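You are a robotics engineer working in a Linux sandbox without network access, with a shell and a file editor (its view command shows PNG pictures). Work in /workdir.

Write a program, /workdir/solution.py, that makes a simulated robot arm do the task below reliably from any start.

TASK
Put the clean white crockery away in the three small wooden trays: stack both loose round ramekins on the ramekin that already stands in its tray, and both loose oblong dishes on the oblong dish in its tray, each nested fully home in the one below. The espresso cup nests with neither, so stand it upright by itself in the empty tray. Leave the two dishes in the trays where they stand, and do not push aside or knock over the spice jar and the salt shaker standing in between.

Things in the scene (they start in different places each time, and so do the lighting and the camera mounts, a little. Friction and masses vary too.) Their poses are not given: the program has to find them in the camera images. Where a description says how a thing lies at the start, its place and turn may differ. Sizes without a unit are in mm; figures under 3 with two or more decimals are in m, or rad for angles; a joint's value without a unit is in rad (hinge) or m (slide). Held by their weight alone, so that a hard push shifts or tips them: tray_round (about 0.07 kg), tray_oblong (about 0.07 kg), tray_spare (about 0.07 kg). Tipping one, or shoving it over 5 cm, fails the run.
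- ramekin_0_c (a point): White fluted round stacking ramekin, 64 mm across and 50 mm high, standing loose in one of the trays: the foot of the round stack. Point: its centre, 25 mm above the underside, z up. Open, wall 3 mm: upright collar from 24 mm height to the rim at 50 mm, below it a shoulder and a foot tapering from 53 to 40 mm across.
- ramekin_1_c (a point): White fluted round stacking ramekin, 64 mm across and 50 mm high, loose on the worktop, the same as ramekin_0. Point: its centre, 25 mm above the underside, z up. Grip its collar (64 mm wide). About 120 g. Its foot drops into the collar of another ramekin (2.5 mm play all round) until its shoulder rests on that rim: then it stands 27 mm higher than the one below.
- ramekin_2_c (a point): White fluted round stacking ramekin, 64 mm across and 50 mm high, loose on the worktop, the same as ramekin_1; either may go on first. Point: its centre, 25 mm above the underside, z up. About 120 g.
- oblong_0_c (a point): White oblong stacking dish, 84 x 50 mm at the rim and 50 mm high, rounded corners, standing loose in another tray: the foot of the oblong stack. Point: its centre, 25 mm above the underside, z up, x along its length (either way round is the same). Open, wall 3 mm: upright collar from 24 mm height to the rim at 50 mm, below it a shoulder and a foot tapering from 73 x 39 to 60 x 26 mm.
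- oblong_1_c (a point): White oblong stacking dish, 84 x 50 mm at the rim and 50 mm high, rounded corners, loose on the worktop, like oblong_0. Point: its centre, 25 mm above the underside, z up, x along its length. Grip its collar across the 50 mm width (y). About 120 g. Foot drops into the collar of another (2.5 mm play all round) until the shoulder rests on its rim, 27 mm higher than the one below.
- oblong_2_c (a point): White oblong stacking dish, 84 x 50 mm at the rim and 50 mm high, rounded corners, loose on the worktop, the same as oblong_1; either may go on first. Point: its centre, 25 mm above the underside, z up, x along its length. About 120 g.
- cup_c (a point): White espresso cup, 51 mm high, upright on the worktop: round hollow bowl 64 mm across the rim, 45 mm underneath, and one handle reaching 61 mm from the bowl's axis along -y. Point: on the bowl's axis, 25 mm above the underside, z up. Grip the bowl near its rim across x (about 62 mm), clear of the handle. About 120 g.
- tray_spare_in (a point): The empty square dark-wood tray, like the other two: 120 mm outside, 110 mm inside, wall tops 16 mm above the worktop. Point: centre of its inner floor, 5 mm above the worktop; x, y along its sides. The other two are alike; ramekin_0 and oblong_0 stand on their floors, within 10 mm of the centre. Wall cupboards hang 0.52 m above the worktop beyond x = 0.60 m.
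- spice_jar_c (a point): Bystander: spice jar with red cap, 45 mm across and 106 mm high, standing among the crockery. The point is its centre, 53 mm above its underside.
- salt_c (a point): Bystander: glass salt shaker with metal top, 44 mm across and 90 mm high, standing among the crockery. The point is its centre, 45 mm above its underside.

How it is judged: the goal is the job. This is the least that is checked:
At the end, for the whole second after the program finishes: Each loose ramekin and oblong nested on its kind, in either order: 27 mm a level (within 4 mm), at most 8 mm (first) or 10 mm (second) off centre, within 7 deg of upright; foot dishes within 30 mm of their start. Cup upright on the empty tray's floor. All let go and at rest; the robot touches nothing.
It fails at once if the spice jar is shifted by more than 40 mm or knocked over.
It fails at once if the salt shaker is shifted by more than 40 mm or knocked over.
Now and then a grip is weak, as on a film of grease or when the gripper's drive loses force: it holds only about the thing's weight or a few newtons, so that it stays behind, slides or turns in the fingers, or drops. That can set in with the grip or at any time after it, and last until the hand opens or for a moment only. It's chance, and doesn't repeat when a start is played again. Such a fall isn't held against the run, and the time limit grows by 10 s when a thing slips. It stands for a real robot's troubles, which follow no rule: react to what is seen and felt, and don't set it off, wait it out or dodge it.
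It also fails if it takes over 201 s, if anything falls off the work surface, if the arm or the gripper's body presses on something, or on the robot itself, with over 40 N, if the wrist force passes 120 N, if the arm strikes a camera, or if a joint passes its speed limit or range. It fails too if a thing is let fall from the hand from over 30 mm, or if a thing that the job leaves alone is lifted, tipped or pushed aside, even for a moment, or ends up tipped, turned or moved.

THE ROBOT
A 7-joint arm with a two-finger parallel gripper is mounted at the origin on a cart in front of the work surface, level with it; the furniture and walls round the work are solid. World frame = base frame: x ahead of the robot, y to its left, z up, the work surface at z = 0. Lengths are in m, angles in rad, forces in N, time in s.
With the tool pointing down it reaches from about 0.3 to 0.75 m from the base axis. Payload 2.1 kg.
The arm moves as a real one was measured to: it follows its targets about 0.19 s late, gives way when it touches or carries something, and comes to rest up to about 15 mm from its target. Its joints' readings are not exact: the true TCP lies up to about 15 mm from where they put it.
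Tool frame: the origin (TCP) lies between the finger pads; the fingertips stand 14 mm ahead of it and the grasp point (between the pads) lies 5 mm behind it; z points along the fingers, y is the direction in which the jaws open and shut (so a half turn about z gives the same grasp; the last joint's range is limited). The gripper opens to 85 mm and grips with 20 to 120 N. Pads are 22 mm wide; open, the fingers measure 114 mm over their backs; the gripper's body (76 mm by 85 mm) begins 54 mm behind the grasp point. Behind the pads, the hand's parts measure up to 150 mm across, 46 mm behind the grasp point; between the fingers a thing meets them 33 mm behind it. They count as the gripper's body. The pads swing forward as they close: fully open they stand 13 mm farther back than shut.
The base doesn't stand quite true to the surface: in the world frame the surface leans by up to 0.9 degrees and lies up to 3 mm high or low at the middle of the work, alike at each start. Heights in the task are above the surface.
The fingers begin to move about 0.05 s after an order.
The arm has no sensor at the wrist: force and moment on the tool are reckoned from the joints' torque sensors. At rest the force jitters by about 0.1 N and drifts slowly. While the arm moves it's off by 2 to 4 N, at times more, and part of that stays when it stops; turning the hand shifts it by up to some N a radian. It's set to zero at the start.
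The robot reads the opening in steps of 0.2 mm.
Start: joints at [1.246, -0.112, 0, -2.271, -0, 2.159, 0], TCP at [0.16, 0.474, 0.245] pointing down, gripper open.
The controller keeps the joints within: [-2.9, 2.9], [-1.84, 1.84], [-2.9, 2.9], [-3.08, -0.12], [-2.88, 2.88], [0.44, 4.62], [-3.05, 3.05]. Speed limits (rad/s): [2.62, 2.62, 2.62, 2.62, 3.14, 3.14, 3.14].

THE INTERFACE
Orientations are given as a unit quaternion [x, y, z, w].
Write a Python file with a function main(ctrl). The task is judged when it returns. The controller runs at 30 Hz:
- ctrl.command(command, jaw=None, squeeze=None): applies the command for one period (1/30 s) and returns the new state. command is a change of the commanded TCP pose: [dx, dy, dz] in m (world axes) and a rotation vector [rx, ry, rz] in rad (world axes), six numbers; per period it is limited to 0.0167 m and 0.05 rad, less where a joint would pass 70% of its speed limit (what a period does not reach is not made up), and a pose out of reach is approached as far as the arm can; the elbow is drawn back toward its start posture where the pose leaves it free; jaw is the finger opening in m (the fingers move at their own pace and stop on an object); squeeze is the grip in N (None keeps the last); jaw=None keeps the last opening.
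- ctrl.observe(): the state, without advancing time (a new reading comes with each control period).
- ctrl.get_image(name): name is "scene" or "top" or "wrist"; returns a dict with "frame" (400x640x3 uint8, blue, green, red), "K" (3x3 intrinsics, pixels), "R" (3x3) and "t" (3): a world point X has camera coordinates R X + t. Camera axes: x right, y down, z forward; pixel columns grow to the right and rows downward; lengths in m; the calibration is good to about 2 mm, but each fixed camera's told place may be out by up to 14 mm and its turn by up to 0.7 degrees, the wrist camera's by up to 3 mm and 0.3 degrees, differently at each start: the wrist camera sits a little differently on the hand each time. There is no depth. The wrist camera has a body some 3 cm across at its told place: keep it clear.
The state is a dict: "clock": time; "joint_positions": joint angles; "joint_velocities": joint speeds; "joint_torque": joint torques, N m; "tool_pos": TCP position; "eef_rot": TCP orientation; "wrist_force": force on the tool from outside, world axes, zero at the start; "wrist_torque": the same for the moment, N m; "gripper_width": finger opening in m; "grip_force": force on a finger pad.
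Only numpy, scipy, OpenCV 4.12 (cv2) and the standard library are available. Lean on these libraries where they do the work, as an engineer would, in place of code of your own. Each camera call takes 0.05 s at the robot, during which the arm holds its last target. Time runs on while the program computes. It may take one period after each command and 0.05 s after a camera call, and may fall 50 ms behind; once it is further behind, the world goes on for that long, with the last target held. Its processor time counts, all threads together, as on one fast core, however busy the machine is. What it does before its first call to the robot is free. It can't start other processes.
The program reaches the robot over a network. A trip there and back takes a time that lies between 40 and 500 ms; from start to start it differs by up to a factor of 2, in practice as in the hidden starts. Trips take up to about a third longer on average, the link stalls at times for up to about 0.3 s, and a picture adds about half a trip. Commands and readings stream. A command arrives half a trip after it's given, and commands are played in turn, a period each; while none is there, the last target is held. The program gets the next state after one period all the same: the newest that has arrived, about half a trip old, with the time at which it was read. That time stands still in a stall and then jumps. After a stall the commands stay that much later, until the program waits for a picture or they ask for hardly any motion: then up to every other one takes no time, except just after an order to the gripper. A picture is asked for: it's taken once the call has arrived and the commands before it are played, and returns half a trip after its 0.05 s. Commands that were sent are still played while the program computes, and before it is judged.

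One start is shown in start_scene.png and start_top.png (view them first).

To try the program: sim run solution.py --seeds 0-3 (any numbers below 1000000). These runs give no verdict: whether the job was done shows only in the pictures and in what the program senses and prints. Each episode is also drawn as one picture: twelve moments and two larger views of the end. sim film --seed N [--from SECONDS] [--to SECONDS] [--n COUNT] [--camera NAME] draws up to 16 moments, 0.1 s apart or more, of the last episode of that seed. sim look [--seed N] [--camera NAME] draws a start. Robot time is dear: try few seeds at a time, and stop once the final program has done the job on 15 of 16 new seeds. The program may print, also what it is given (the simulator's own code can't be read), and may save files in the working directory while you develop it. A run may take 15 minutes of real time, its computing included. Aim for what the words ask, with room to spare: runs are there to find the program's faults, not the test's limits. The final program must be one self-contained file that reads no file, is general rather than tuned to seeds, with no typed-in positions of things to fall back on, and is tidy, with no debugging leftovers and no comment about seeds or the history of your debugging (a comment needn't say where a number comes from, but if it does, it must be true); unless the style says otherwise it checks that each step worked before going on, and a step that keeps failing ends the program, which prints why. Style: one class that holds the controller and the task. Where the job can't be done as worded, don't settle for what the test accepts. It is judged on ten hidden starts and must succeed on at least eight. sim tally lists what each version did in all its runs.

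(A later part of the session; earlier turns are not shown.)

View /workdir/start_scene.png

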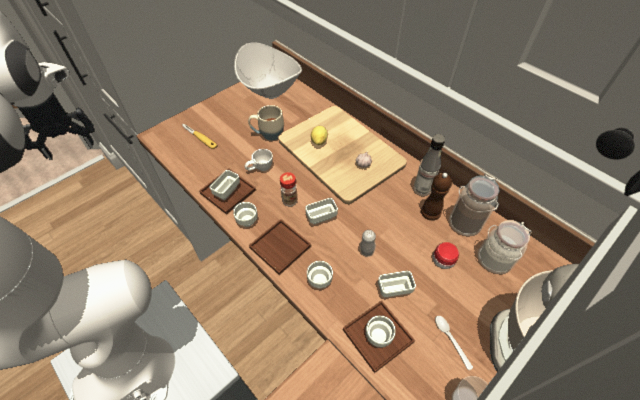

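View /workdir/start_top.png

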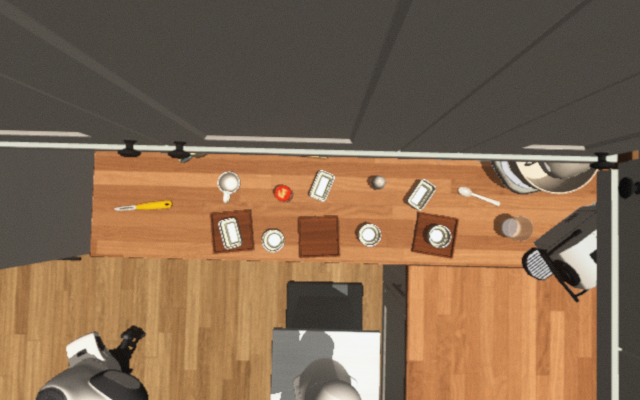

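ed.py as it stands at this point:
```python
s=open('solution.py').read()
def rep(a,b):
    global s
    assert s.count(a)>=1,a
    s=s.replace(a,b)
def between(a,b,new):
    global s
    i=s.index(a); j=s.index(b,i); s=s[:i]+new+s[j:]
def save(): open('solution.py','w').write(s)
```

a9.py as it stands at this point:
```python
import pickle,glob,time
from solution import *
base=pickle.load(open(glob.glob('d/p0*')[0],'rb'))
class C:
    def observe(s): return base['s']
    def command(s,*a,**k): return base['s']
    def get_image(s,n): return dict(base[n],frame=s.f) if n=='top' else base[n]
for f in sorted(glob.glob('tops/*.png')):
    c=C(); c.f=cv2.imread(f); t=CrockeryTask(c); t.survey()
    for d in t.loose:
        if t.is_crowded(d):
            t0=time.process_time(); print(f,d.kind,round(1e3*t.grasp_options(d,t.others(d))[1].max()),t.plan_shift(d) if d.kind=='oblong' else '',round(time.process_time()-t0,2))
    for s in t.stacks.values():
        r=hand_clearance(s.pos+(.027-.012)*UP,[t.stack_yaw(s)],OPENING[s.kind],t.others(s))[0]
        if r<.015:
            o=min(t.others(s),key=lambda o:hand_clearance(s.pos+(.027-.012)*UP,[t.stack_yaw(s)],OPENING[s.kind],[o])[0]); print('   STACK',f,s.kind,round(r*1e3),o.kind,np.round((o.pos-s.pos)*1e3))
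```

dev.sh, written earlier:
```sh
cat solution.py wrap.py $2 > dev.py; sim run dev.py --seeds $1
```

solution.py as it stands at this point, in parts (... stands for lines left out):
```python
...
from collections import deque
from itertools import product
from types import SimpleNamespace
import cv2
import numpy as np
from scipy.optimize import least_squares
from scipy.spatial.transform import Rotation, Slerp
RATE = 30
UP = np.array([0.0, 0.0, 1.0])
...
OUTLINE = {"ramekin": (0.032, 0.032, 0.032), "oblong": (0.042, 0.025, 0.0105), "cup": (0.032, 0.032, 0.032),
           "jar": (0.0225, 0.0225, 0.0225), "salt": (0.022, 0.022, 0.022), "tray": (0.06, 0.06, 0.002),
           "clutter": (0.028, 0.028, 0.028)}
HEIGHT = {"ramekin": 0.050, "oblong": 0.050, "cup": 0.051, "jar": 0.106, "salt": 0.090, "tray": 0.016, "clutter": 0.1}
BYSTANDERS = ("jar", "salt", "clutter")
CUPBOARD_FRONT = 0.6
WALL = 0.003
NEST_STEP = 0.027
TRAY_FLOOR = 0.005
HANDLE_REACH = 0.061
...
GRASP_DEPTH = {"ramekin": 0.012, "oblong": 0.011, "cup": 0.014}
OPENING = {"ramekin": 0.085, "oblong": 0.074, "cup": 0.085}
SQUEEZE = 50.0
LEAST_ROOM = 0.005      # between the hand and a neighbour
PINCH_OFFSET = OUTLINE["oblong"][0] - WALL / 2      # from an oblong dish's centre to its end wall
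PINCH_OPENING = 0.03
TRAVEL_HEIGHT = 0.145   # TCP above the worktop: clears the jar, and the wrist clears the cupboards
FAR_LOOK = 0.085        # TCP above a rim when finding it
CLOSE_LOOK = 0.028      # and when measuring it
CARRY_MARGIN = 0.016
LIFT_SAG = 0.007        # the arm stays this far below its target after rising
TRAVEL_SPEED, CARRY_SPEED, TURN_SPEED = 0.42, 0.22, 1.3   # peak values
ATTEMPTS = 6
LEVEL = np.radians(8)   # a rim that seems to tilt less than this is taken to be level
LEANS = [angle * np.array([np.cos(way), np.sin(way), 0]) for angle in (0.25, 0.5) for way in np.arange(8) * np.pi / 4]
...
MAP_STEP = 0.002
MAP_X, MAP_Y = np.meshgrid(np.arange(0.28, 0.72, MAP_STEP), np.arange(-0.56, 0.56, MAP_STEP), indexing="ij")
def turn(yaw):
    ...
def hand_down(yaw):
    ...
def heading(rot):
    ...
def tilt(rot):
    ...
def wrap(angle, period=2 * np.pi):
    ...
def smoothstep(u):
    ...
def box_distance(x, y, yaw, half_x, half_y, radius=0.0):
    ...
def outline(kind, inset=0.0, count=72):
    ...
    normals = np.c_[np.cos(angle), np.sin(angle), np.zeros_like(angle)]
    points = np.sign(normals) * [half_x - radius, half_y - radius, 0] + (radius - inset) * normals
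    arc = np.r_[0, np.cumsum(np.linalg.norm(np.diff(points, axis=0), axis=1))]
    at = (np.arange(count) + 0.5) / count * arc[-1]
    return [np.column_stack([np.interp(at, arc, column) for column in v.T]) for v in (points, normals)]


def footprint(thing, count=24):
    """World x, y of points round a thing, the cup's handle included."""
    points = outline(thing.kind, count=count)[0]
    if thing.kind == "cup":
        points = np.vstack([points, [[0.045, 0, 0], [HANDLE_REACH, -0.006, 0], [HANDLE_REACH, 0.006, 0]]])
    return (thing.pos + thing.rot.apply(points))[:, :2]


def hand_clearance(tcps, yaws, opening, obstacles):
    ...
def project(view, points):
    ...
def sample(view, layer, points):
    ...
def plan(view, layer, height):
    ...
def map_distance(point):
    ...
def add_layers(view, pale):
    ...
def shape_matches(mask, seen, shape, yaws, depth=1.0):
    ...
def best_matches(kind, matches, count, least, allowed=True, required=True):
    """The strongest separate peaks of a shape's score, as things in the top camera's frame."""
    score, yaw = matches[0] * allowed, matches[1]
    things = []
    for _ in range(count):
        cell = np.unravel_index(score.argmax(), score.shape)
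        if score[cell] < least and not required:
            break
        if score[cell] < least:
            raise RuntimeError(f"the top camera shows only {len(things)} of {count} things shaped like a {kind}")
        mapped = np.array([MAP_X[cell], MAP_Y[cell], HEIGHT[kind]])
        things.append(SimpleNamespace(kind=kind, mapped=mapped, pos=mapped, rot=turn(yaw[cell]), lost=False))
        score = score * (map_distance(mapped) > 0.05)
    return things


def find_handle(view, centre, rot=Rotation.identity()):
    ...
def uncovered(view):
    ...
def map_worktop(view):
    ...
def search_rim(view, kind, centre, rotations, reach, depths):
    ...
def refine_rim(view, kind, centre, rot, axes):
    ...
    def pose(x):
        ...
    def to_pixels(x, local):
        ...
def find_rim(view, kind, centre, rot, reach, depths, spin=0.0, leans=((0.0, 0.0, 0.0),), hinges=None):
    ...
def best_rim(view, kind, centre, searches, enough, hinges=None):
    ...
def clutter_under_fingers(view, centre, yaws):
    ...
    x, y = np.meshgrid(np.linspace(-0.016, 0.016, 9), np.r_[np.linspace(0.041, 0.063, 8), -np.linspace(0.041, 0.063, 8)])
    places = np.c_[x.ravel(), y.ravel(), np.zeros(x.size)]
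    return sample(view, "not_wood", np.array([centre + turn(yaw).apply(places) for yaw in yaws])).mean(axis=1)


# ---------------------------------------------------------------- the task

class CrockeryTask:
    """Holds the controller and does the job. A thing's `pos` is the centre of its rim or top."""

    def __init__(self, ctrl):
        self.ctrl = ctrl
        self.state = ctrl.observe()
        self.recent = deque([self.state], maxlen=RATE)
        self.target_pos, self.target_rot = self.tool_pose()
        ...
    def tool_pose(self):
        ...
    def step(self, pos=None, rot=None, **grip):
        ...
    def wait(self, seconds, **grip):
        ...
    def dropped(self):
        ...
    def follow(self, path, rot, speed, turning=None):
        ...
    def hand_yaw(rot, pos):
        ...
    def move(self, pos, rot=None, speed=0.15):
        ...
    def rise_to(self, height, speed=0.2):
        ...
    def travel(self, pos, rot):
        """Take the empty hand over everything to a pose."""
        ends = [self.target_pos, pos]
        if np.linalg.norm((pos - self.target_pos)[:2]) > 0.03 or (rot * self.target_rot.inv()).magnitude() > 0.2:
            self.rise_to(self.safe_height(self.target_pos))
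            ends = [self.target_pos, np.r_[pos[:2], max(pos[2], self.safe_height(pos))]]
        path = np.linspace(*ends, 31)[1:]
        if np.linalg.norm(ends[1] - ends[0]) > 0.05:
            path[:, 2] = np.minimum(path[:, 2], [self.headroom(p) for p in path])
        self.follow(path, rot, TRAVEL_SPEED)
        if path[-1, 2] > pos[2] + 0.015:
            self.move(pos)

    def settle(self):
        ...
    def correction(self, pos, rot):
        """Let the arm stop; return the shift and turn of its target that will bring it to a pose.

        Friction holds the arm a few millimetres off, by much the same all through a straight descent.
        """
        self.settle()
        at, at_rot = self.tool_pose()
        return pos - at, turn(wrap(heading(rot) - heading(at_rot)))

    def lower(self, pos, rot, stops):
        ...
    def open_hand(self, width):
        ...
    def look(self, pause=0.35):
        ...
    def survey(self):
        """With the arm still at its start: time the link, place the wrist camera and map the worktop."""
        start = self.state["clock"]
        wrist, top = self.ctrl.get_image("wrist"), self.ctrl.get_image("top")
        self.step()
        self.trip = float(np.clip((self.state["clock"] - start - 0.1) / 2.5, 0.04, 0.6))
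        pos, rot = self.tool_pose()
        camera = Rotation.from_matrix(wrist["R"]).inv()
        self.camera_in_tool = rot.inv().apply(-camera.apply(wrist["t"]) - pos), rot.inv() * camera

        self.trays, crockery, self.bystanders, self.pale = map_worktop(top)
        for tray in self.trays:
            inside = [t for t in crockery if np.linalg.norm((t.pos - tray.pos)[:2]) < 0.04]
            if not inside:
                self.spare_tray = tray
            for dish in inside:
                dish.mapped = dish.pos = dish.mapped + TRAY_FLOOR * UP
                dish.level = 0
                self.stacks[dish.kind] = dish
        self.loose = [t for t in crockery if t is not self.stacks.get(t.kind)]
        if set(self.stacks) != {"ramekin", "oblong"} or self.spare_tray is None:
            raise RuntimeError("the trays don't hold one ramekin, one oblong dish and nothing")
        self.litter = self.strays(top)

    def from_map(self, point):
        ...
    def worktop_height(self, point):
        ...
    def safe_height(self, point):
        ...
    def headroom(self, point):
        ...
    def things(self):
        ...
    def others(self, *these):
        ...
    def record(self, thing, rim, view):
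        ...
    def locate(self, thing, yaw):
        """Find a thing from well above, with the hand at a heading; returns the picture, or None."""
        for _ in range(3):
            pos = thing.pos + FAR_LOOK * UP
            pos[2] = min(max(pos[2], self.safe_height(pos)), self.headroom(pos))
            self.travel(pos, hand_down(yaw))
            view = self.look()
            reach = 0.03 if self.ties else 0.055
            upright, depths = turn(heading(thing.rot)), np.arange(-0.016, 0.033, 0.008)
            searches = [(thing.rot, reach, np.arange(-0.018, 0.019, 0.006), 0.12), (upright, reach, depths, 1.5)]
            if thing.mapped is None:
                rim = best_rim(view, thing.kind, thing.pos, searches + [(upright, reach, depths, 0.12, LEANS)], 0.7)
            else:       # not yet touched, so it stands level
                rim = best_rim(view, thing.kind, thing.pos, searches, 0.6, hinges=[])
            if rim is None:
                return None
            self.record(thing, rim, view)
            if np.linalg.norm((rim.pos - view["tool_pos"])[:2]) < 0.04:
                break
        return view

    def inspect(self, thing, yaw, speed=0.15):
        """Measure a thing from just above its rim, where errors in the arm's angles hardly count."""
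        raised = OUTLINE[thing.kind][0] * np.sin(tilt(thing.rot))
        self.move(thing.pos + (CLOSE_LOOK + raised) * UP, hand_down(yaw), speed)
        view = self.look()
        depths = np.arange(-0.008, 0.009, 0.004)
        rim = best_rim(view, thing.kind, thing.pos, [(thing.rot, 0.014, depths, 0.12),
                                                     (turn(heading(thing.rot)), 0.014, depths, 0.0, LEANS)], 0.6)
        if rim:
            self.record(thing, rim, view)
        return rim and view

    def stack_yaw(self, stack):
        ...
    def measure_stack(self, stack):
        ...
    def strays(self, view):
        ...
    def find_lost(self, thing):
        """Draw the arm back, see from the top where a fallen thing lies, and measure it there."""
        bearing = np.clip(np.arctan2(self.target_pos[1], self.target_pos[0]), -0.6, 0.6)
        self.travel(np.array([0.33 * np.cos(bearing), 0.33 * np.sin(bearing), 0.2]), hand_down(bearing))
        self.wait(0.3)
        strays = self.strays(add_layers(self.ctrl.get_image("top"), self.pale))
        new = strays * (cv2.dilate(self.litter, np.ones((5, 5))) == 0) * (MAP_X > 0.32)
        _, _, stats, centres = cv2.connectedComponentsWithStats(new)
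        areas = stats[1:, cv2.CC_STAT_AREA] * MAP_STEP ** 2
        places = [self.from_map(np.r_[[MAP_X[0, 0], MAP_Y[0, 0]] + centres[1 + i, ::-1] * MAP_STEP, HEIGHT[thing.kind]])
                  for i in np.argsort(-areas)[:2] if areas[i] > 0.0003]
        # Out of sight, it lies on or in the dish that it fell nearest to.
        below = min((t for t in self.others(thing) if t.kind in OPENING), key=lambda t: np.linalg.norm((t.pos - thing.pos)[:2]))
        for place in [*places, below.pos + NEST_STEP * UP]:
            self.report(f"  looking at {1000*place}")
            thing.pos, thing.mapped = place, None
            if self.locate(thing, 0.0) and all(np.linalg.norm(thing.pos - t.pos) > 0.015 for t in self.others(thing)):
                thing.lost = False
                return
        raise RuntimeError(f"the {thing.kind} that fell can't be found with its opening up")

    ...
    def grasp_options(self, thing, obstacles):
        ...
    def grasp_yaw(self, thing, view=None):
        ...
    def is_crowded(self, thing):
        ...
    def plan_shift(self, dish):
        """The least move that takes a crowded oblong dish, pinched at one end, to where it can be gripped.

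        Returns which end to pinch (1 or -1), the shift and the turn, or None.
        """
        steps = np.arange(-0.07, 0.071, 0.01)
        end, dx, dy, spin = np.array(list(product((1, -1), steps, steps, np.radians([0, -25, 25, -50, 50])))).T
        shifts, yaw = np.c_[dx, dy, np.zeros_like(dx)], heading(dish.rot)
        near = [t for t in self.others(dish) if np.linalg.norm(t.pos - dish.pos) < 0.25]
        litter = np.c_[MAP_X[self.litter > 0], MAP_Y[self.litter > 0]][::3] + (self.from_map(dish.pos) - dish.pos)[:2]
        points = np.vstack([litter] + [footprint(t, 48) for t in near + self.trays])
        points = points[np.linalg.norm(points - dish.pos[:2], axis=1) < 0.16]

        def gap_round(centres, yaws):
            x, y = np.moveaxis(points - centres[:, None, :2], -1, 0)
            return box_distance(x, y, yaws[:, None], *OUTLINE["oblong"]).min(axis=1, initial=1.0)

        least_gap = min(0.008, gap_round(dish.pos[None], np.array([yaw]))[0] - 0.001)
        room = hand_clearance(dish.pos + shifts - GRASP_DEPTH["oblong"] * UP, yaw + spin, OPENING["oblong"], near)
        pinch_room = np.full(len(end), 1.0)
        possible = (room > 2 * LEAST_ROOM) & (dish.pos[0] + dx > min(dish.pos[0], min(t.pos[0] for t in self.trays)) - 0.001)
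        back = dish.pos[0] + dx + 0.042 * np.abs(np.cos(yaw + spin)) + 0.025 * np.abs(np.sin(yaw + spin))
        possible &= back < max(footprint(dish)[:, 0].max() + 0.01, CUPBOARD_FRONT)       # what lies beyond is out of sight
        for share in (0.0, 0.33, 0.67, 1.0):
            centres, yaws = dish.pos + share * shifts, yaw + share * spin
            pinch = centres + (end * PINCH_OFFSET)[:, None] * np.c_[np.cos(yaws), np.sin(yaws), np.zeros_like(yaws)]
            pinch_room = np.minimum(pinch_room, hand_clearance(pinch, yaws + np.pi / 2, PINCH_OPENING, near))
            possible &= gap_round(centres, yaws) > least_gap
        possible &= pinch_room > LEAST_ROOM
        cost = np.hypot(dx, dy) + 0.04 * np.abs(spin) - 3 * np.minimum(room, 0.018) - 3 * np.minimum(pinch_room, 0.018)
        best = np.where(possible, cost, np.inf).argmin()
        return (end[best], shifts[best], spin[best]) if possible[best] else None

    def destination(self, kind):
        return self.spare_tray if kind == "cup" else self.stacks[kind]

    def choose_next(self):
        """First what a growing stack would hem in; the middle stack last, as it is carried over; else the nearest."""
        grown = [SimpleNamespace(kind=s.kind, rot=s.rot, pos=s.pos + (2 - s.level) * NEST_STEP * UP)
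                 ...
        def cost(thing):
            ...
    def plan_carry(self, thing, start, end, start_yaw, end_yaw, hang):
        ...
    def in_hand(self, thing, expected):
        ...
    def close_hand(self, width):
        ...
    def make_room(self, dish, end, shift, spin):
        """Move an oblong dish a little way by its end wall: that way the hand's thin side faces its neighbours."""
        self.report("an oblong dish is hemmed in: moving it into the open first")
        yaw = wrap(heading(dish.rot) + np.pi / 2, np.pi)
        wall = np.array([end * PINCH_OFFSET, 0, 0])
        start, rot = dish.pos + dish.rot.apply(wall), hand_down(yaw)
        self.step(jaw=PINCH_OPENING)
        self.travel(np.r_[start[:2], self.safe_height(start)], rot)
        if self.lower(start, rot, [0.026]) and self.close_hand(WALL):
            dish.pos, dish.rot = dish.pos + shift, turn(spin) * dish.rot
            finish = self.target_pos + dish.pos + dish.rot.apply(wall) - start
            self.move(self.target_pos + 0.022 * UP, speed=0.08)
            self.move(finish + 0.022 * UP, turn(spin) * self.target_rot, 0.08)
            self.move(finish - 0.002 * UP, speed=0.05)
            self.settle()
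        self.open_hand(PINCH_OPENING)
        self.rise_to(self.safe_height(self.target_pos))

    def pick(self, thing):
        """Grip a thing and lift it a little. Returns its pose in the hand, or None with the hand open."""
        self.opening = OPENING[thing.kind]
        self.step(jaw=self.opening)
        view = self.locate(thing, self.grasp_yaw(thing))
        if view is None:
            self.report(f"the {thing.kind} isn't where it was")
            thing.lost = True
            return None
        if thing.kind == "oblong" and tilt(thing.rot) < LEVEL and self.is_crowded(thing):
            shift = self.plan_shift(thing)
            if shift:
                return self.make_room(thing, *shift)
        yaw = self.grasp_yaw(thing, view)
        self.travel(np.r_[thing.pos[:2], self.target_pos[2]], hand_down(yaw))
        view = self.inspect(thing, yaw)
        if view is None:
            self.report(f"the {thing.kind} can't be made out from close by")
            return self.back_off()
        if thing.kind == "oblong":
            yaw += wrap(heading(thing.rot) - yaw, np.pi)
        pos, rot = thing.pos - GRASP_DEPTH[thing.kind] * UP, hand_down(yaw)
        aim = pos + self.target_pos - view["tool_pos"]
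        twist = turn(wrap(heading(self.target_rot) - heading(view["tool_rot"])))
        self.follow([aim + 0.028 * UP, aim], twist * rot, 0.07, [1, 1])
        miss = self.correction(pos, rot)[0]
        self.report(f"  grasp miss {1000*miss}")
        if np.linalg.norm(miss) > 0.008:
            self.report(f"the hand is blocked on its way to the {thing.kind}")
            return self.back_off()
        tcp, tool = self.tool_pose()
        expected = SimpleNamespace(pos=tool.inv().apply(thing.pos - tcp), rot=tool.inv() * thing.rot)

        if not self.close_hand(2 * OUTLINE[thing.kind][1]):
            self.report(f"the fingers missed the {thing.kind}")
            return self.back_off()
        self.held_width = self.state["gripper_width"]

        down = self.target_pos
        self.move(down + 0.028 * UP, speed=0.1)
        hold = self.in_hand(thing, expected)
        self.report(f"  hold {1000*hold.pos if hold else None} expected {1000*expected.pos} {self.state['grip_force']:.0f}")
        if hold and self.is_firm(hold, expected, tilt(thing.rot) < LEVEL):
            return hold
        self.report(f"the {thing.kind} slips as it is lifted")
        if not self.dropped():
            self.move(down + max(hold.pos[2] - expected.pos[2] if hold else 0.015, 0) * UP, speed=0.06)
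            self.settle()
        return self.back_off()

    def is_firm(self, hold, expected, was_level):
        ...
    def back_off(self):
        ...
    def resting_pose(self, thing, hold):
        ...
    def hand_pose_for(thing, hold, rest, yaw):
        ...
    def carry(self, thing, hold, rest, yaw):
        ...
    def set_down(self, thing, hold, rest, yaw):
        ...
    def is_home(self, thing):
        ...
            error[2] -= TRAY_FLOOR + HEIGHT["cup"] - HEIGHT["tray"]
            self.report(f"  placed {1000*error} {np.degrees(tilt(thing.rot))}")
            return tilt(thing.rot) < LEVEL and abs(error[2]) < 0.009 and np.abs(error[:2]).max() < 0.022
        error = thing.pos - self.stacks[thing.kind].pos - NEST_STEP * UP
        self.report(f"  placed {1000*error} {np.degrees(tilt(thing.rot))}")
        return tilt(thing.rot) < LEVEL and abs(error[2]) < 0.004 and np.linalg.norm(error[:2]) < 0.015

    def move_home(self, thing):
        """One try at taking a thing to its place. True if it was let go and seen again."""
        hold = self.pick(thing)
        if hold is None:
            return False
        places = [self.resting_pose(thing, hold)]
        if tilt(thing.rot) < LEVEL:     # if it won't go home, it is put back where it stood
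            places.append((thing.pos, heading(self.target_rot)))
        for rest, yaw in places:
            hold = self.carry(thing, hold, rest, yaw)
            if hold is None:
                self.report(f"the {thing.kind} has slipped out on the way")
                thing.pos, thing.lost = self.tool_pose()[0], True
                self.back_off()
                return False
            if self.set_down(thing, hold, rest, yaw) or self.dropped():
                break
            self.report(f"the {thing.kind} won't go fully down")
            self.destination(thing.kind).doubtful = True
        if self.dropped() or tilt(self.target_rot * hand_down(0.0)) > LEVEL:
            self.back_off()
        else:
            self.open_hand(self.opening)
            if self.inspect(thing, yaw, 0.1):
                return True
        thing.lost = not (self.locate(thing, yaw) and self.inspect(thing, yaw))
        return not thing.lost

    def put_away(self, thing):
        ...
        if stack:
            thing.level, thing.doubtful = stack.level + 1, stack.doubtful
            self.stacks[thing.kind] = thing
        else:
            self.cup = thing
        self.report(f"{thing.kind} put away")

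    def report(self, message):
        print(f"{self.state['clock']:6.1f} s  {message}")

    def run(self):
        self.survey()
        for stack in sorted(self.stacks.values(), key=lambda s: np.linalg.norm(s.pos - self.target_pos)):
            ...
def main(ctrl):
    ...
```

```bash
cd /workdir; bash dev.sh 4,6,10,11 hook_drop.py | grep -v -E "grasp miss|hold \["
```

```text
seed 4: ran (66.41 s, 1.54 s of it while the program computed)
  peaks (forces smoothed over 0.04 s; joint_speed as a share of its limit): {'wrist_N': 8.73, 'joint_speed': 0.55}
  printed:
      21.9 s  TEST DROP
      23.3 s  the ramekin has slipped out on the way
      25.7 s    looking at [485.8 242.3  55.3]
      28.0 s    placed [  37.2 -126.   -32.1] 0.0
      45.1 s    seat [ 1.1 -0.4  1.1]
      47.6 s    placed [ 1.5 -1.   1. ] 0.0
      47.6 s  ramekin put away
      56.3 s  TEST DROP
      58.1 s  the ramekin has slipped out on the way
      60.2 s    looking at [609.7 322.6  56.8]
      62.9 s    looking at [451.  367.  115.1]
      64.8 s  stopped: the ramekin that fell can't be found with its opening up
    /workdir/d/r225071449.pkl trip 0.26332 supports [0.85, 0.9, 0.93, 1.0, 0.85, 0.9, 0.92, 0.82, 0.85, 0.9, 0.76, 0.93, 0.97, 0.97, 0.93, 0.82, 0.92, 0.92, None, None, None, 0.79] cpu 1.4
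seed 6: ran (77.5 s, 5.13 s of it while the program computed)
  peaks (forces smoothed over 0.04 s; joint_speed as a share of its limit): {'wrist_N': 13.34, 'joint_speed': 0.5}
  printed:
      24.1 s  TEST DROP
      25.3 s  the oblong has slipped out on the way
      27.9 s    looking at [477.  404.4  61.7]
      30.4 s    placed [  8.9  34.1 -25.7] 0.0
      42.0 s    seat [-0.6  3.2 27. ]
      42.2 s  the oblong won't go fully down
      49.0 s    seat [ 0.8  0.2 -1.5]
      51.2 s    placed [ 10.3  34.2 -27.6] 0.0
      55.9 s  the hand is blocked on its way to the oblong
      58.4 s  an oblong dish is hemmed in: moving it into the open first
      75.0 s  stopped: the oblong stack isn't standing upright where it should
    /workdir/d/r225053261.pkl trip 0.25332 supports [0.72, 0.94, 0.86, 0.93, 0.93, 0.99, 0.76, None, 0.93, 0.92, 0.96, 0.74, 0.82, 0.74, 0.71, 0.72, 0.72, 0.74, None, None, None, None, None, None, None, None, None] cpu 7.8
seed 10: ran (32.67 s, 1.96 s of it while the program computed)
  peaks (forces smoothed over 0.04 s; joint_speed as a share of its limit): {'wrist_N': 7.47, 'joint_speed': 0.5}
  printed:
      22.0 s  TEST DROP
      23.2 s  the cup has slipped out on the way
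      25.5 s    looking at [484.7  59.4  54.5]
      27.6 s    looking at [350.2 177.5  54.8]
      29.6 s    looking at [468.8 144.   80.8]
      31.2 s  stopped: the cup that fell can't be found with its opening up
    /workdir/d/r224945035.pkl trip 0.21000000000000002 supports [0.94, 0.96, 0.85, 0.96, 0.94, 0.89, 0.69, None, None, None, None, None, None, 0.88] cpu 1.5
seed 11: ran (107.31 s, 7.67 s of it while the program computed)
  peaks (forces smoothed over 0.04 s; joint_speed as a share of its limit): {'wrist_N': 17.51, 'joint_speed': 0.52}
  printed:
      21.1 s  TEST DROP
      22.1 s  the oblong has slipped out on the way
      24.5 s    looking at [ 503.5 -386.2   53.1]
      26.7 s    placed [ 11.1 -28.1 -27.5] 0.0
      41.8 s    seat [ -1.3  -1.2 -15.4]
      43.9 s    placed [  0.3  -6.7 -30. ] 0.0
      58.0 s    seat [ -0.    0.5 -15.4]
      60.1 s    placed [  8.7 -10.7 -28.9] 0.0
      72.9 s    seat [  0.2   0.1 -13.2]
      75.0 s    placed [  4.8 -13.8 -29.6] 0.0
      87.7 s    seat [  0.2   0.1 -12.3]
      89.7 s    placed [  2.7  -9.2 -30.1] 0.0
     103.7 s    seat [ -0.5   0.3 -15.3]
     105.8 s    placed [  4.8  -6.2 -29.7] 0.0
     105.8 s  stopped: a oblong could not be put away in 6 tries
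    /workdir/d/r225134303.pkl trip 0.15668 supports [0.94, 0.88, 0.92, 0.86, 0.97, 0.89, 0.93, 0.76, 0.68, 0.68, 0.68, 0.68, 0.68, 0.68, 0.86, 0.67, 0.68, 0.9, 0.65, 0.65, 0.68, 0.82, 0.81, 0.81, 0.85, 0.71, 0.79, 0.72, 0.68, 0.79, 0.82, 0.46, 0.78, 0.65, 0.67, 0.76, 0.65, 0.65, 0.65, 0.88, 0.58, 0.57, 0.57, 0.81] cpu 10.9
seed 4 drawn, picture: /workdir/pics/film_24_4.png
seed 6 drawn, picture: /workdir/pics/film_24_6.png
seed 10 drawn, picture: /workdir/pics/film_24_10.png
seed 11 drawn, picture: /workdir/pics/film_24_11.png
4 run
```

```bash
cd /workdir; python3 - <<'E'
import pickle,cv2,numpy as np
rows=[]
for n,k in ((225071449,2),(225053261,1),(224945035,1),(225134303,1)):
    ims=pickle.load(open(f'd/r{n}.pkl','rb'))[1]
    i=[j for j,x in enumerate(ims) if x[0]=='top'][k]
    rows.append(np.hstack([cv2.resize(ims[i][1]['frame'][120:320,160:480],(640,400)),ims[i+1][1]['frame'][:,80:560],ims[-1][1]['frame'][:,80:560]]))
cv2.imwrite('m.png',np.vstack(rows))
E
p=$(sim film --seed 4 --from 56 --to 58.2 --n 12 --camera wrist | awk '{print $2}'); cp $p a.png
```

View /workdir/m.png

View /workdir/a.png

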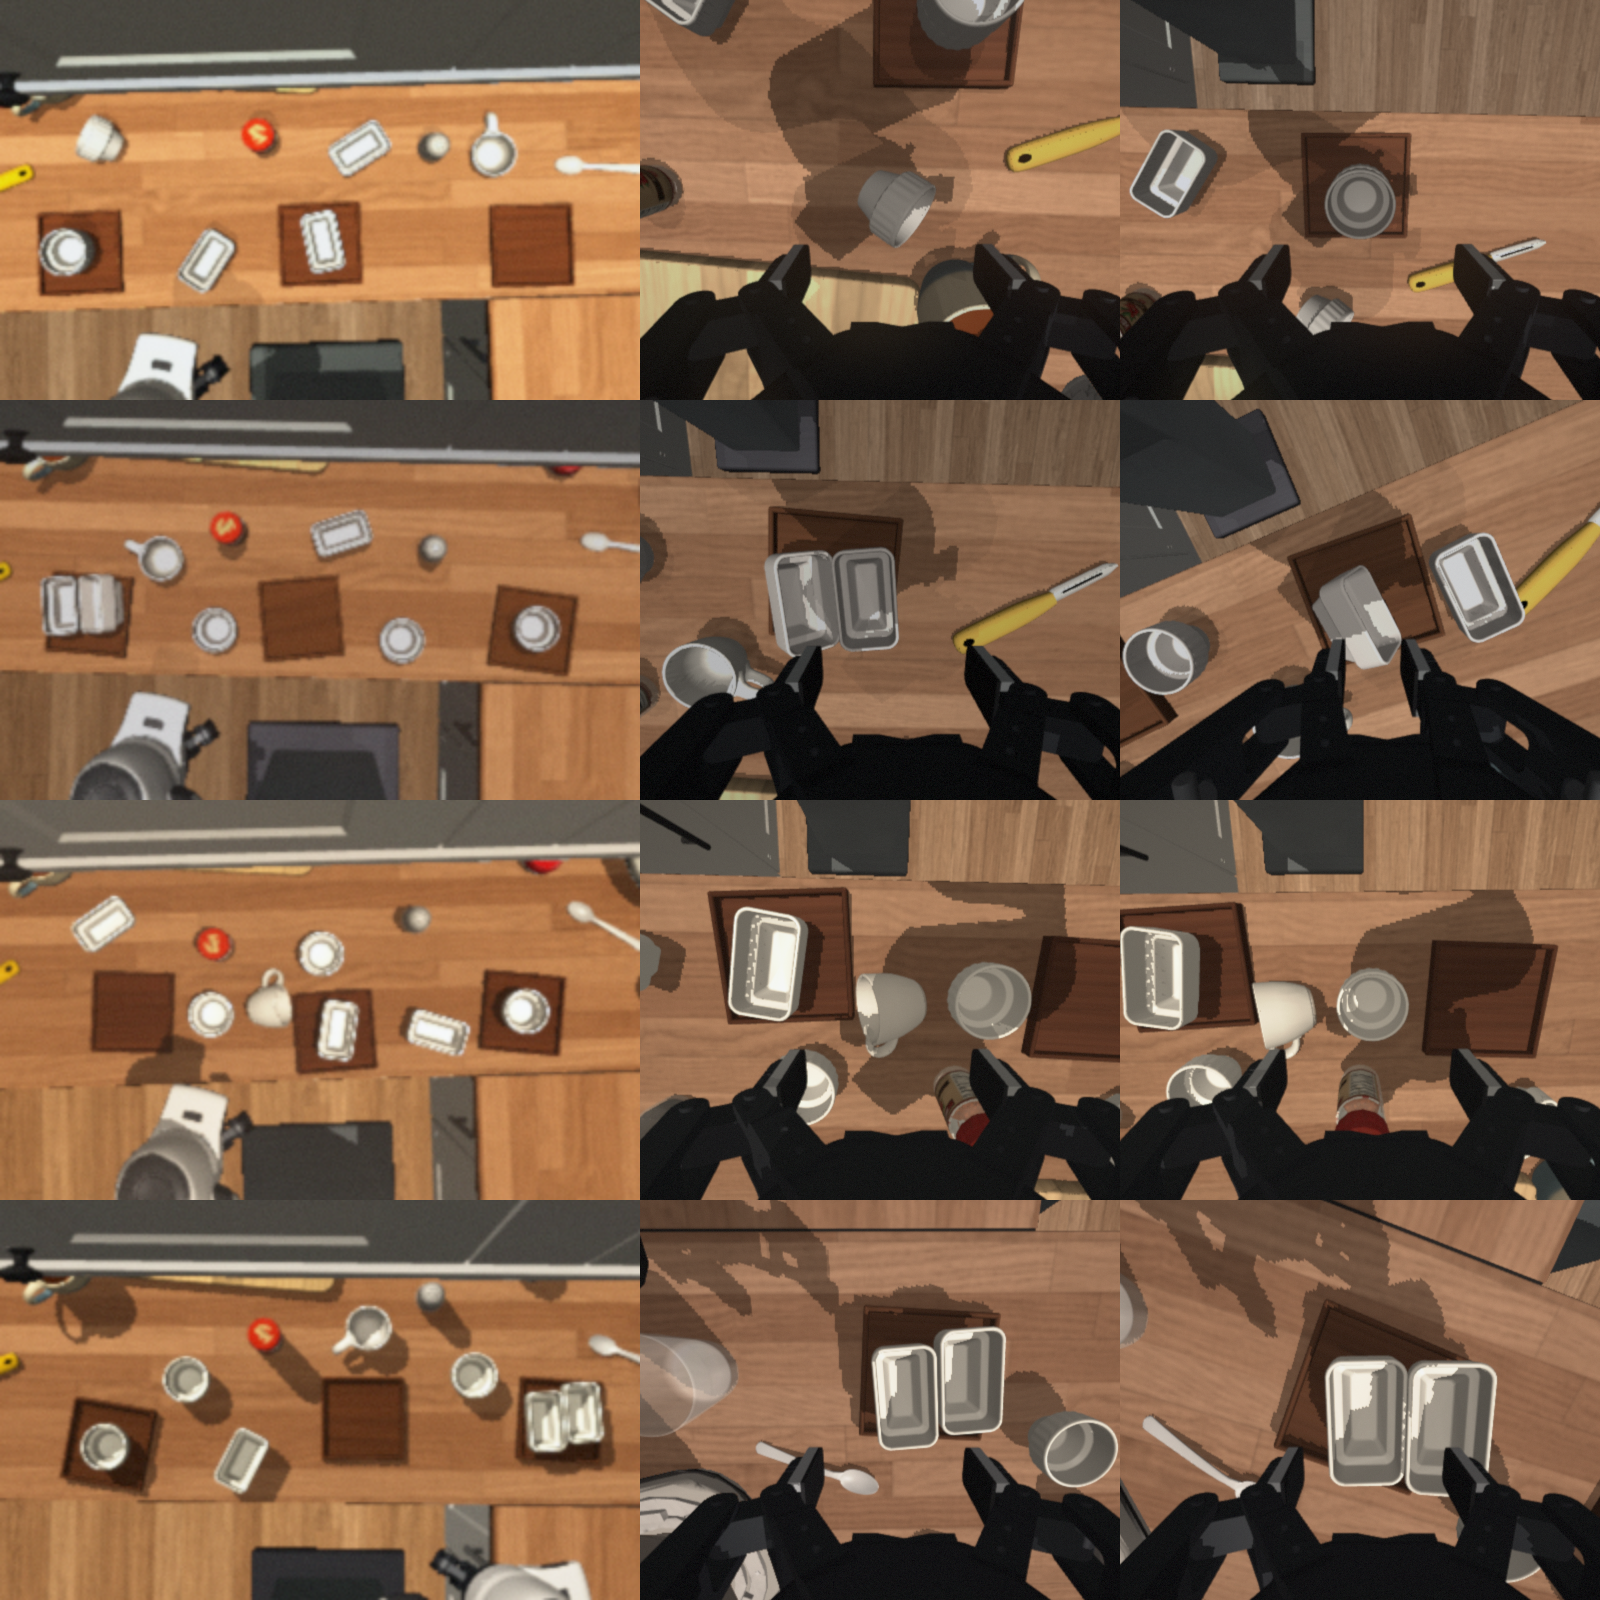

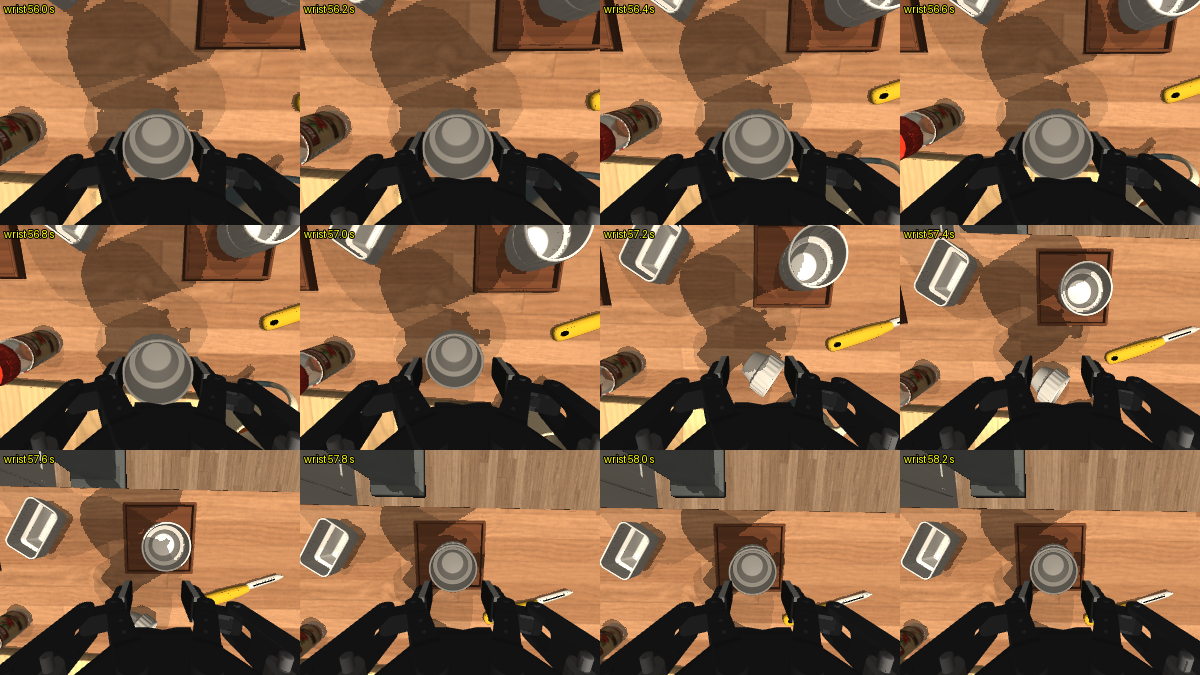

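```bash
cd /workdir; python3 - <<'E'
from ed import *
between('        steps = np.arange(-0.07','    def destination','''        steps = np.arange(-0.12, 0.121, 0.012)
        end, dx, dy, spin = np.array(list(product((1, -1), steps, steps, np.radians([0, -25, 25, -50, 50])))).T
        shifts, yaw = np.c_[dx, dy, np.zeros_like(dx)], heading(dish.rot)
        near = [t for t in self.others(dish) if np.linalg.norm(t.pos - dish.pos) < 0.25]

        def gap_to(points, centres, yaws):
            points = points[np.linalg.norm(points - dish.pos[:2], axis=1) < 0.2]
            x, y = np.moveaxis(points - centres[:, None, :2], -1, 0)
            return box_distance(x, y, yaws[:, None], *OUTLINE["oblong"]).min(axis=1, initial=1.0)

        # Where it ends: on bare worktop, between the front edge and the cupboards, with room for the hand.
        goal = dish.pos + shifts
        room = hand_clearance(goal - GRASP_DEPTH["oblong"] * UP, yaw + spin, OPENING["oblong"], near)
        back = goal[:, 0] + np.abs(np.c_[np.cos(yaw + spin), np.sin(yaw + spin)]) @ OUTLINE["oblong"][:2]
        possible = (room > 2 * LEAST_ROOM) & (back < max(footprint(dish)[:, 0].max() + 0.01, CUPBOARD_FRONT))
        possible &= goal[:, 0] > min(t.pos[0] for t in [dish, *self.trays]) - 0.001
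        possible &= np.all([np.linalg.norm((goal - t.pos)[:, :2], axis=1) > 0.06 for t in self.trays], axis=0)
        end, shifts, spin, room = end[possible], shifts[possible], spin[possible], room[possible]
        litter = np.c_[MAP_X[self.litter > 0], MAP_Y[self.litter > 0]][::4] + (self.from_map(dish.pos) - dish.pos)[:2]
        possible = gap_to(np.vstack([litter, *(footprint(t, 48) for t in self.trays)]), dish.pos + shifts, yaw + spin) > 0.008
        if not possible.any():
            return None

        # On the way: neither the dish nor the hand comes near a neighbour.
        neighbours = np.vstack([footprint(t) for t in near])
        least_gap = min(0.008, gap_to(neighbours, dish.pos[None], np.array([yaw]))[0] - 0.001)
        pinch_room = np.full(len(end), 1.0)
        for share in np.linspace(0, 1, 6):
            centres, yaws = dish.pos + share * shifts, yaw + share * spin
            pinch = centres + (end * PINCH_OFFSET)[:, None] * np.c_[np.cos(yaws), np.sin(yaws), np.zeros_like(yaws)]
            pinch_room = np.minimum(pinch_room, hand_clearance(pinch, yaws + np.pi / 2, PINCH_OPENING, near))
            possible &= gap_to(neighbours, centres, yaws) > least_gap
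        possible &= pinch_room > LEAST_ROOM
        cost = (np.linalg.norm(shifts, axis=1) + 0.04 * np.abs(spin)
                - 3 * np.minimum(room, 0.018) - 3 * np.minimum(pinch_room, 0.018))
        best = np.where(possible, cost, np.inf).argmin()
        return (end[best], shifts[best], spin[best]) if possible[best] else None

''')
between('''            dish.pos, dish.rot = dish.pos + shift''','''            self.settle()
        self.open_hand(PINCH''','''            dish.pos, dish.rot = dish.pos + shift, turn(spin) * dish.rot
            dish.pos[2] = min(dish.pos[2], self.worktop_height(dish.pos) + HEIGHT["oblong"] + 0.002)
            finish = self.target_pos + dish.pos + dish.rot.apply(wall) - start
            self.rise_to(self.target_pos[2] + HEIGHT["tray"] + CARRY_MARGIN, 0.08)
            self.move(np.r_[finish[:2], self.target_pos[2]], turn(spin) * self.target_rot, 0.08)
            self.move(finish - 0.003 * UP, speed=0.05)
''')
rep('''            view = self.look()
            reach = 0.03''','''            view = self.look()
            for twin in self.others(thing):     # a fallen piece right beside its like mustn't be taken for it
                if twin.kind == thing.kind and twin.fell and np.linalg.norm((twin.pos - thing.pos)[:2]) < 0.07:
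                    line = project(view, twin.pos + twin.rot.apply(outline(twin.kind, WALL / 2)[0]))
                    cv2.polylines(view["ridge"], [np.rint(line).astype(np.int32)], True, 0, 4)
            reach = 0.03''')
rep('''        things.append(SimpleNamespace(kind=kind, mapped=mapped, pos=mapped, rot=turn(yaw[cell]), lost=False))''','''        things.append(new_thing(kind, mapped, turn(yaw[cell])))''')
rep('''def footprint(thing,''','''def new_thing(kind, mapped, rot):
    """What is known of a thing on the worktop."""
    return SimpleNamespace(
        kind=kind,
        pos=mapped,         # centre of its rim or top, in the arm's frame
        rot=rot,            # z out of its opening, x along its length or toward its handle
        mapped=mapped,      # its place on the top camera's map, until the wrist camera has measured it
        level=0,            # how many dishes of its stack are below it
        parking=None,       # a place and heading from which it has been picked up
        lost=False,         # it has to be searched for
        doubtful=False)     # it may have been disturbed since it was measured


def footprint(thing,''')
rep('twin.fell and np','not twin.doubtful and thing.doubtful and np')
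rep('''                dish.level = 0
''','')
rep('''class CrockeryTask:
    """Holds the controller and does the job. A thing's `pos` is the centre of its rim or top."""''','''class CrockeryTask:
    """Holds the controller and does the job. A step that keeps failing raises RuntimeError with the reason."""''')
between('    def move_home(self','    def report(self','''    def transfer(self, thing, home):
        """One try at taking a thing to its place, or only back to its parking place. True if it was let go and seen."""
        hold = self.pick(thing)
        if hold is None:
            return False
        thing.parking = thing.parking or (thing.pos, heading(self.target_rot))
        for rest, yaw in [self.resting_pose(thing, hold), thing.parking] if home else [thing.parking]:
            hold = self.carry(thing, hold, rest, yaw)
            if hold is None:
                self.report(f"the {thing.kind} has slipped out on the way")
                thing.pos, thing.lost = self.tool_pose()[0], True
                self.back_off()
                return False
            if self.set_down(thing, hold, rest, yaw) or self.dropped():
                break
            self.report(f"the {thing.kind} won't go fully down")
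        if self.dropped() or tilt(self.target_rot * hand_down(0.0)) > LEVEL:
            self.back_off()
        else:
            self.open_hand(self.opening)
            if self.inspect(thing, yaw, 0.1):
                return True
        thing.lost = not (self.locate(thing, yaw) and self.inspect(thing, yaw))
        return not thing.lost

    def put_away(self, thing):
        stack = self.stacks.get(thing.kind)
        for _ in range(ATTEMPTS):
            if thing.lost:
                self.find_lost(thing)
                for other in self.stacks.values():
                    other.doubtful = True
                if self.is_home(thing) and self.inspect(thing, heading(self.target_rot)) and self.is_home(thing):
                    break
            if stack and stack.doubtful:
                apart = thing.pos - stack.pos
                if apart[2] > 0.01 and np.linalg.norm(apart[:2]) < 0.05:     # it covers the stack
                    self.transfer(thing, home=False)
                    continue
                self.measure_stack(stack)
            if self.transfer(thing, home=True):
                if self.is_home(thing):
                    break
                self.report(f"the {thing.kind} isn't home")
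                self.destination(thing.kind).doubtful = True
        else:
            raise RuntimeError(f"the {thing.kind} could not be put away in {ATTEMPTS} tries")
        self.loose = [t for t in self.loose if t is not thing]
        if stack:
            thing.level = stack.level + 1
            self.stacks[thing.kind] = thing
        else:
            self.cup = thing
        self.report(f"{thing.kind} put away")

''')
rep('''        self.rise_to(self.safe_height(self.target_pos))
        self.report("all''','''        for stack in self.stacks.values():
            if stack.doubtful:
                self.measure_stack(stack)
        self.rise_to(self.safe_height(self.target_pos))
        self.report("all''')
rep('''            if shift:
                return self.make_room(thing, *shift)
''','''            if shift:
                return self.make_room(thing, *shift)
        if self.grasp_options(thing, self.others(thing))[1].max() < -0.01:
            raise RuntimeError(f"there is no room for the hand round the {thing.kind}")
''')
rep('''f"the {thing.kind} that fell can't be found with its opening up"''','''f"the {thing.kind} that fell is out of sight or lies on its side, and can't be stood up again"''')
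rep('''(MAP_X > 0.32)''','''(MAP_X > min(t.mapped[0] for t in self.trays) - 0.05)''')
save()
E
python3 a9.py | grep -E "None|STACK|/12|/74|/37|/28"
cat > hook_drop.py <<'E'

def HOOK(task):
    # dev only: let the first oblong go just short of its stack, and later pieces while over their place
    done=set(); oc=task.carry; sd=task.set_down; n=[0]
    def carry(thing,hold,rest,yaw):
        if id(thing) in done: return oc(thing,hold,rest,yaw)
        done.add(id(thing)); n[0]+=1
        off=np.array([[0,0,0],[.012,.006,0],[0,.012,0],[0,0,0],[0,0,0]][n[0]-1])
        if n[0]==1 and thing.kind=='oblong': off=np.array([.0,.04,0])
        h=oc(thing,hold,rest+off,yaw)
        if n[0]>3: return h
        task.report('TEST DROP'); task.wait(.2,jaw=task.held_width+.004); task.wait(.9,jaw=task.held_width-.013)
        return None if task.dropped() else h
    task.carry=carry
E
bash dev.sh 11,4,10 hook_drop.py | grep -v -E "grasp miss|hold \["
```

```text
tops/12.png oblong -23 (np.float64(-1.0), array([-1.20000000e-02, -2.77555756e-17,  0.00000000e+00]), np.float64(-0.8726646259971648)) 0.06
tops/28.png oblong -2 (np.float64(-1.0), array([-2.77555756e-17, -2.77555756e-17,  0.00000000e+00]), np.float64(0.4363323129985824)) 0.09
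tops/28.png oblong -15 (np.float64(-1.0), array([-2.77555756e-17,  3.60000000e-02,  0.00000000e+00]), np.float64(0.0)) 0.09
tops/37.png oblong -12 (np.float64(1.0), array([-0.024,  0.024,  0.   ]), np.float64(0.0)) 0.08
tops/37.png oblong -13 (np.float64(1.0), array([-0.024, -0.024,  0.   ]), np.float64(0.0)) 0.09
tops/74.png oblong -22 (np.float64(-1.0), array([-2.77555756e-17, -4.80000000e-02,  0.00000000e+00]), np.float64(0.0)) 0.06
seed 11: ran (30.62 s, 2.78 s of it while the program computed)
  peaks (forces smoothed over 0.04 s; joint_speed as a share of its limit): {'wrist_N': 10.24, 'joint_speed': 0.49}
  printed:
      21.0 s  TEST DROP
      22.1 s  the oblong has slipped out on the way
      24.5 s    looking at [ 464.8 -212.    53.9]
      26.5 s    looking at [ 485.6 -339.    85.6]
      28.8 s  stopped: the oblong that fell is out of sight or lies on its side, and can't be stood up again
    /workdir/d/r225530125.pkl trip 0.15668 supports [0.94, 0.88, 0.92, 0.86, 0.97, 0.88, 0.93, 0.76, 0.72, None, None, None, None, 0.86] cpu 3.3
seed 4: ran (112.32 s, 2.19 s of it while the program computed)
  peaks (forces smoothed over 0.04 s; joint_speed as a share of its limit): {'wrist_N': 10.39, 'joint_speed': 0.53}
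  printed:
      23.5 s  TEST DROP
      24.6 s  the ramekin has slipped out on the way
      27.0 s    looking at [449.5 368.2  87.4]
      29.4 s    placed [4.6 3.9 1.1] 0.0
      31.1 s    placed [3.  3.9 0.8] 0.0
      31.1 s  ramekin put away
      41.8 s  TEST DROP
      42.9 s  the ramekin has slipped out on the way
      45.1 s    looking at [452.6 372.1 115.2]
      47.6 s    placed [-6.6 -5.7  7.4] 20.224723909707564
      64.3 s    seat [-0.5 -0.2 -2. ]
      88.2 s    seat [ 1.   0.2 -0.4]
      90.4 s    placed [-0.1  0.2  0.9] 0.0
      90.4 s  ramekin put away
     101.9 s  TEST DROP
     103.0 s  the cup has slipped out on the way
     105.9 s    looking at [ 459.7 -270.5   53.3]
     108.2 s    looking at [584.9 -59.   81.1]
     110.5 s  stopped: the cup that fell is out of sight or lies on its side, and can't be stood up again
    /workdir/d/r225994639.pkl trip 0.26332 supports [0.83, 0.89, 0.94, 1.0, 0.88, 0.92, 0.9, 0.9, 0.89, 0.92, 0.86, 0.9, 0.94, 0.89, 0.96, None, None, 0.5, 0.83, 0.74, 0.85, 0.82, 0.93, 0.78, 0.92, 0.81, 0.9, 0.97, 0.92, 0.92, 0.93, 0.93, 0.72, 0.85, None, None, None, None, None, None] cpu 3.1
seed 10: ran (32.04 s, 1.55 s of it while the program computed)
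  peaks (forces smoothed over 0.04 s; joint_speed as a share of its limit): {'wrist_N': 7.5, 'joint_speed': 0.5}
  printed:
      23.4 s  TEST DROP
      24.5 s  the cup has slipped out on the way
      26.8 s    looking at [512.7 239.2  55.1]
      29.0 s    looking at [468.8 144.   80.7]
      30.5 s  stopped: the cup that fell is out of sight or lies on its side, and can't be stood up again
    /workdir/d/r225525647.pkl trip 0.21000000000000002 supports [0.94, 0.96, 0.85, 0.96, 0.94, 0.9, 0.65, 0.76, None, None, None, 0.85] cpu 1.0
seed 4 drawn, picture: /workdir/pics/film_27_4.png
seed 10 drawn, picture: /workdir/pics/film_27_10.png
seed 11 drawn, picture: /workdir/pics/film_27_11.png
3 run
```

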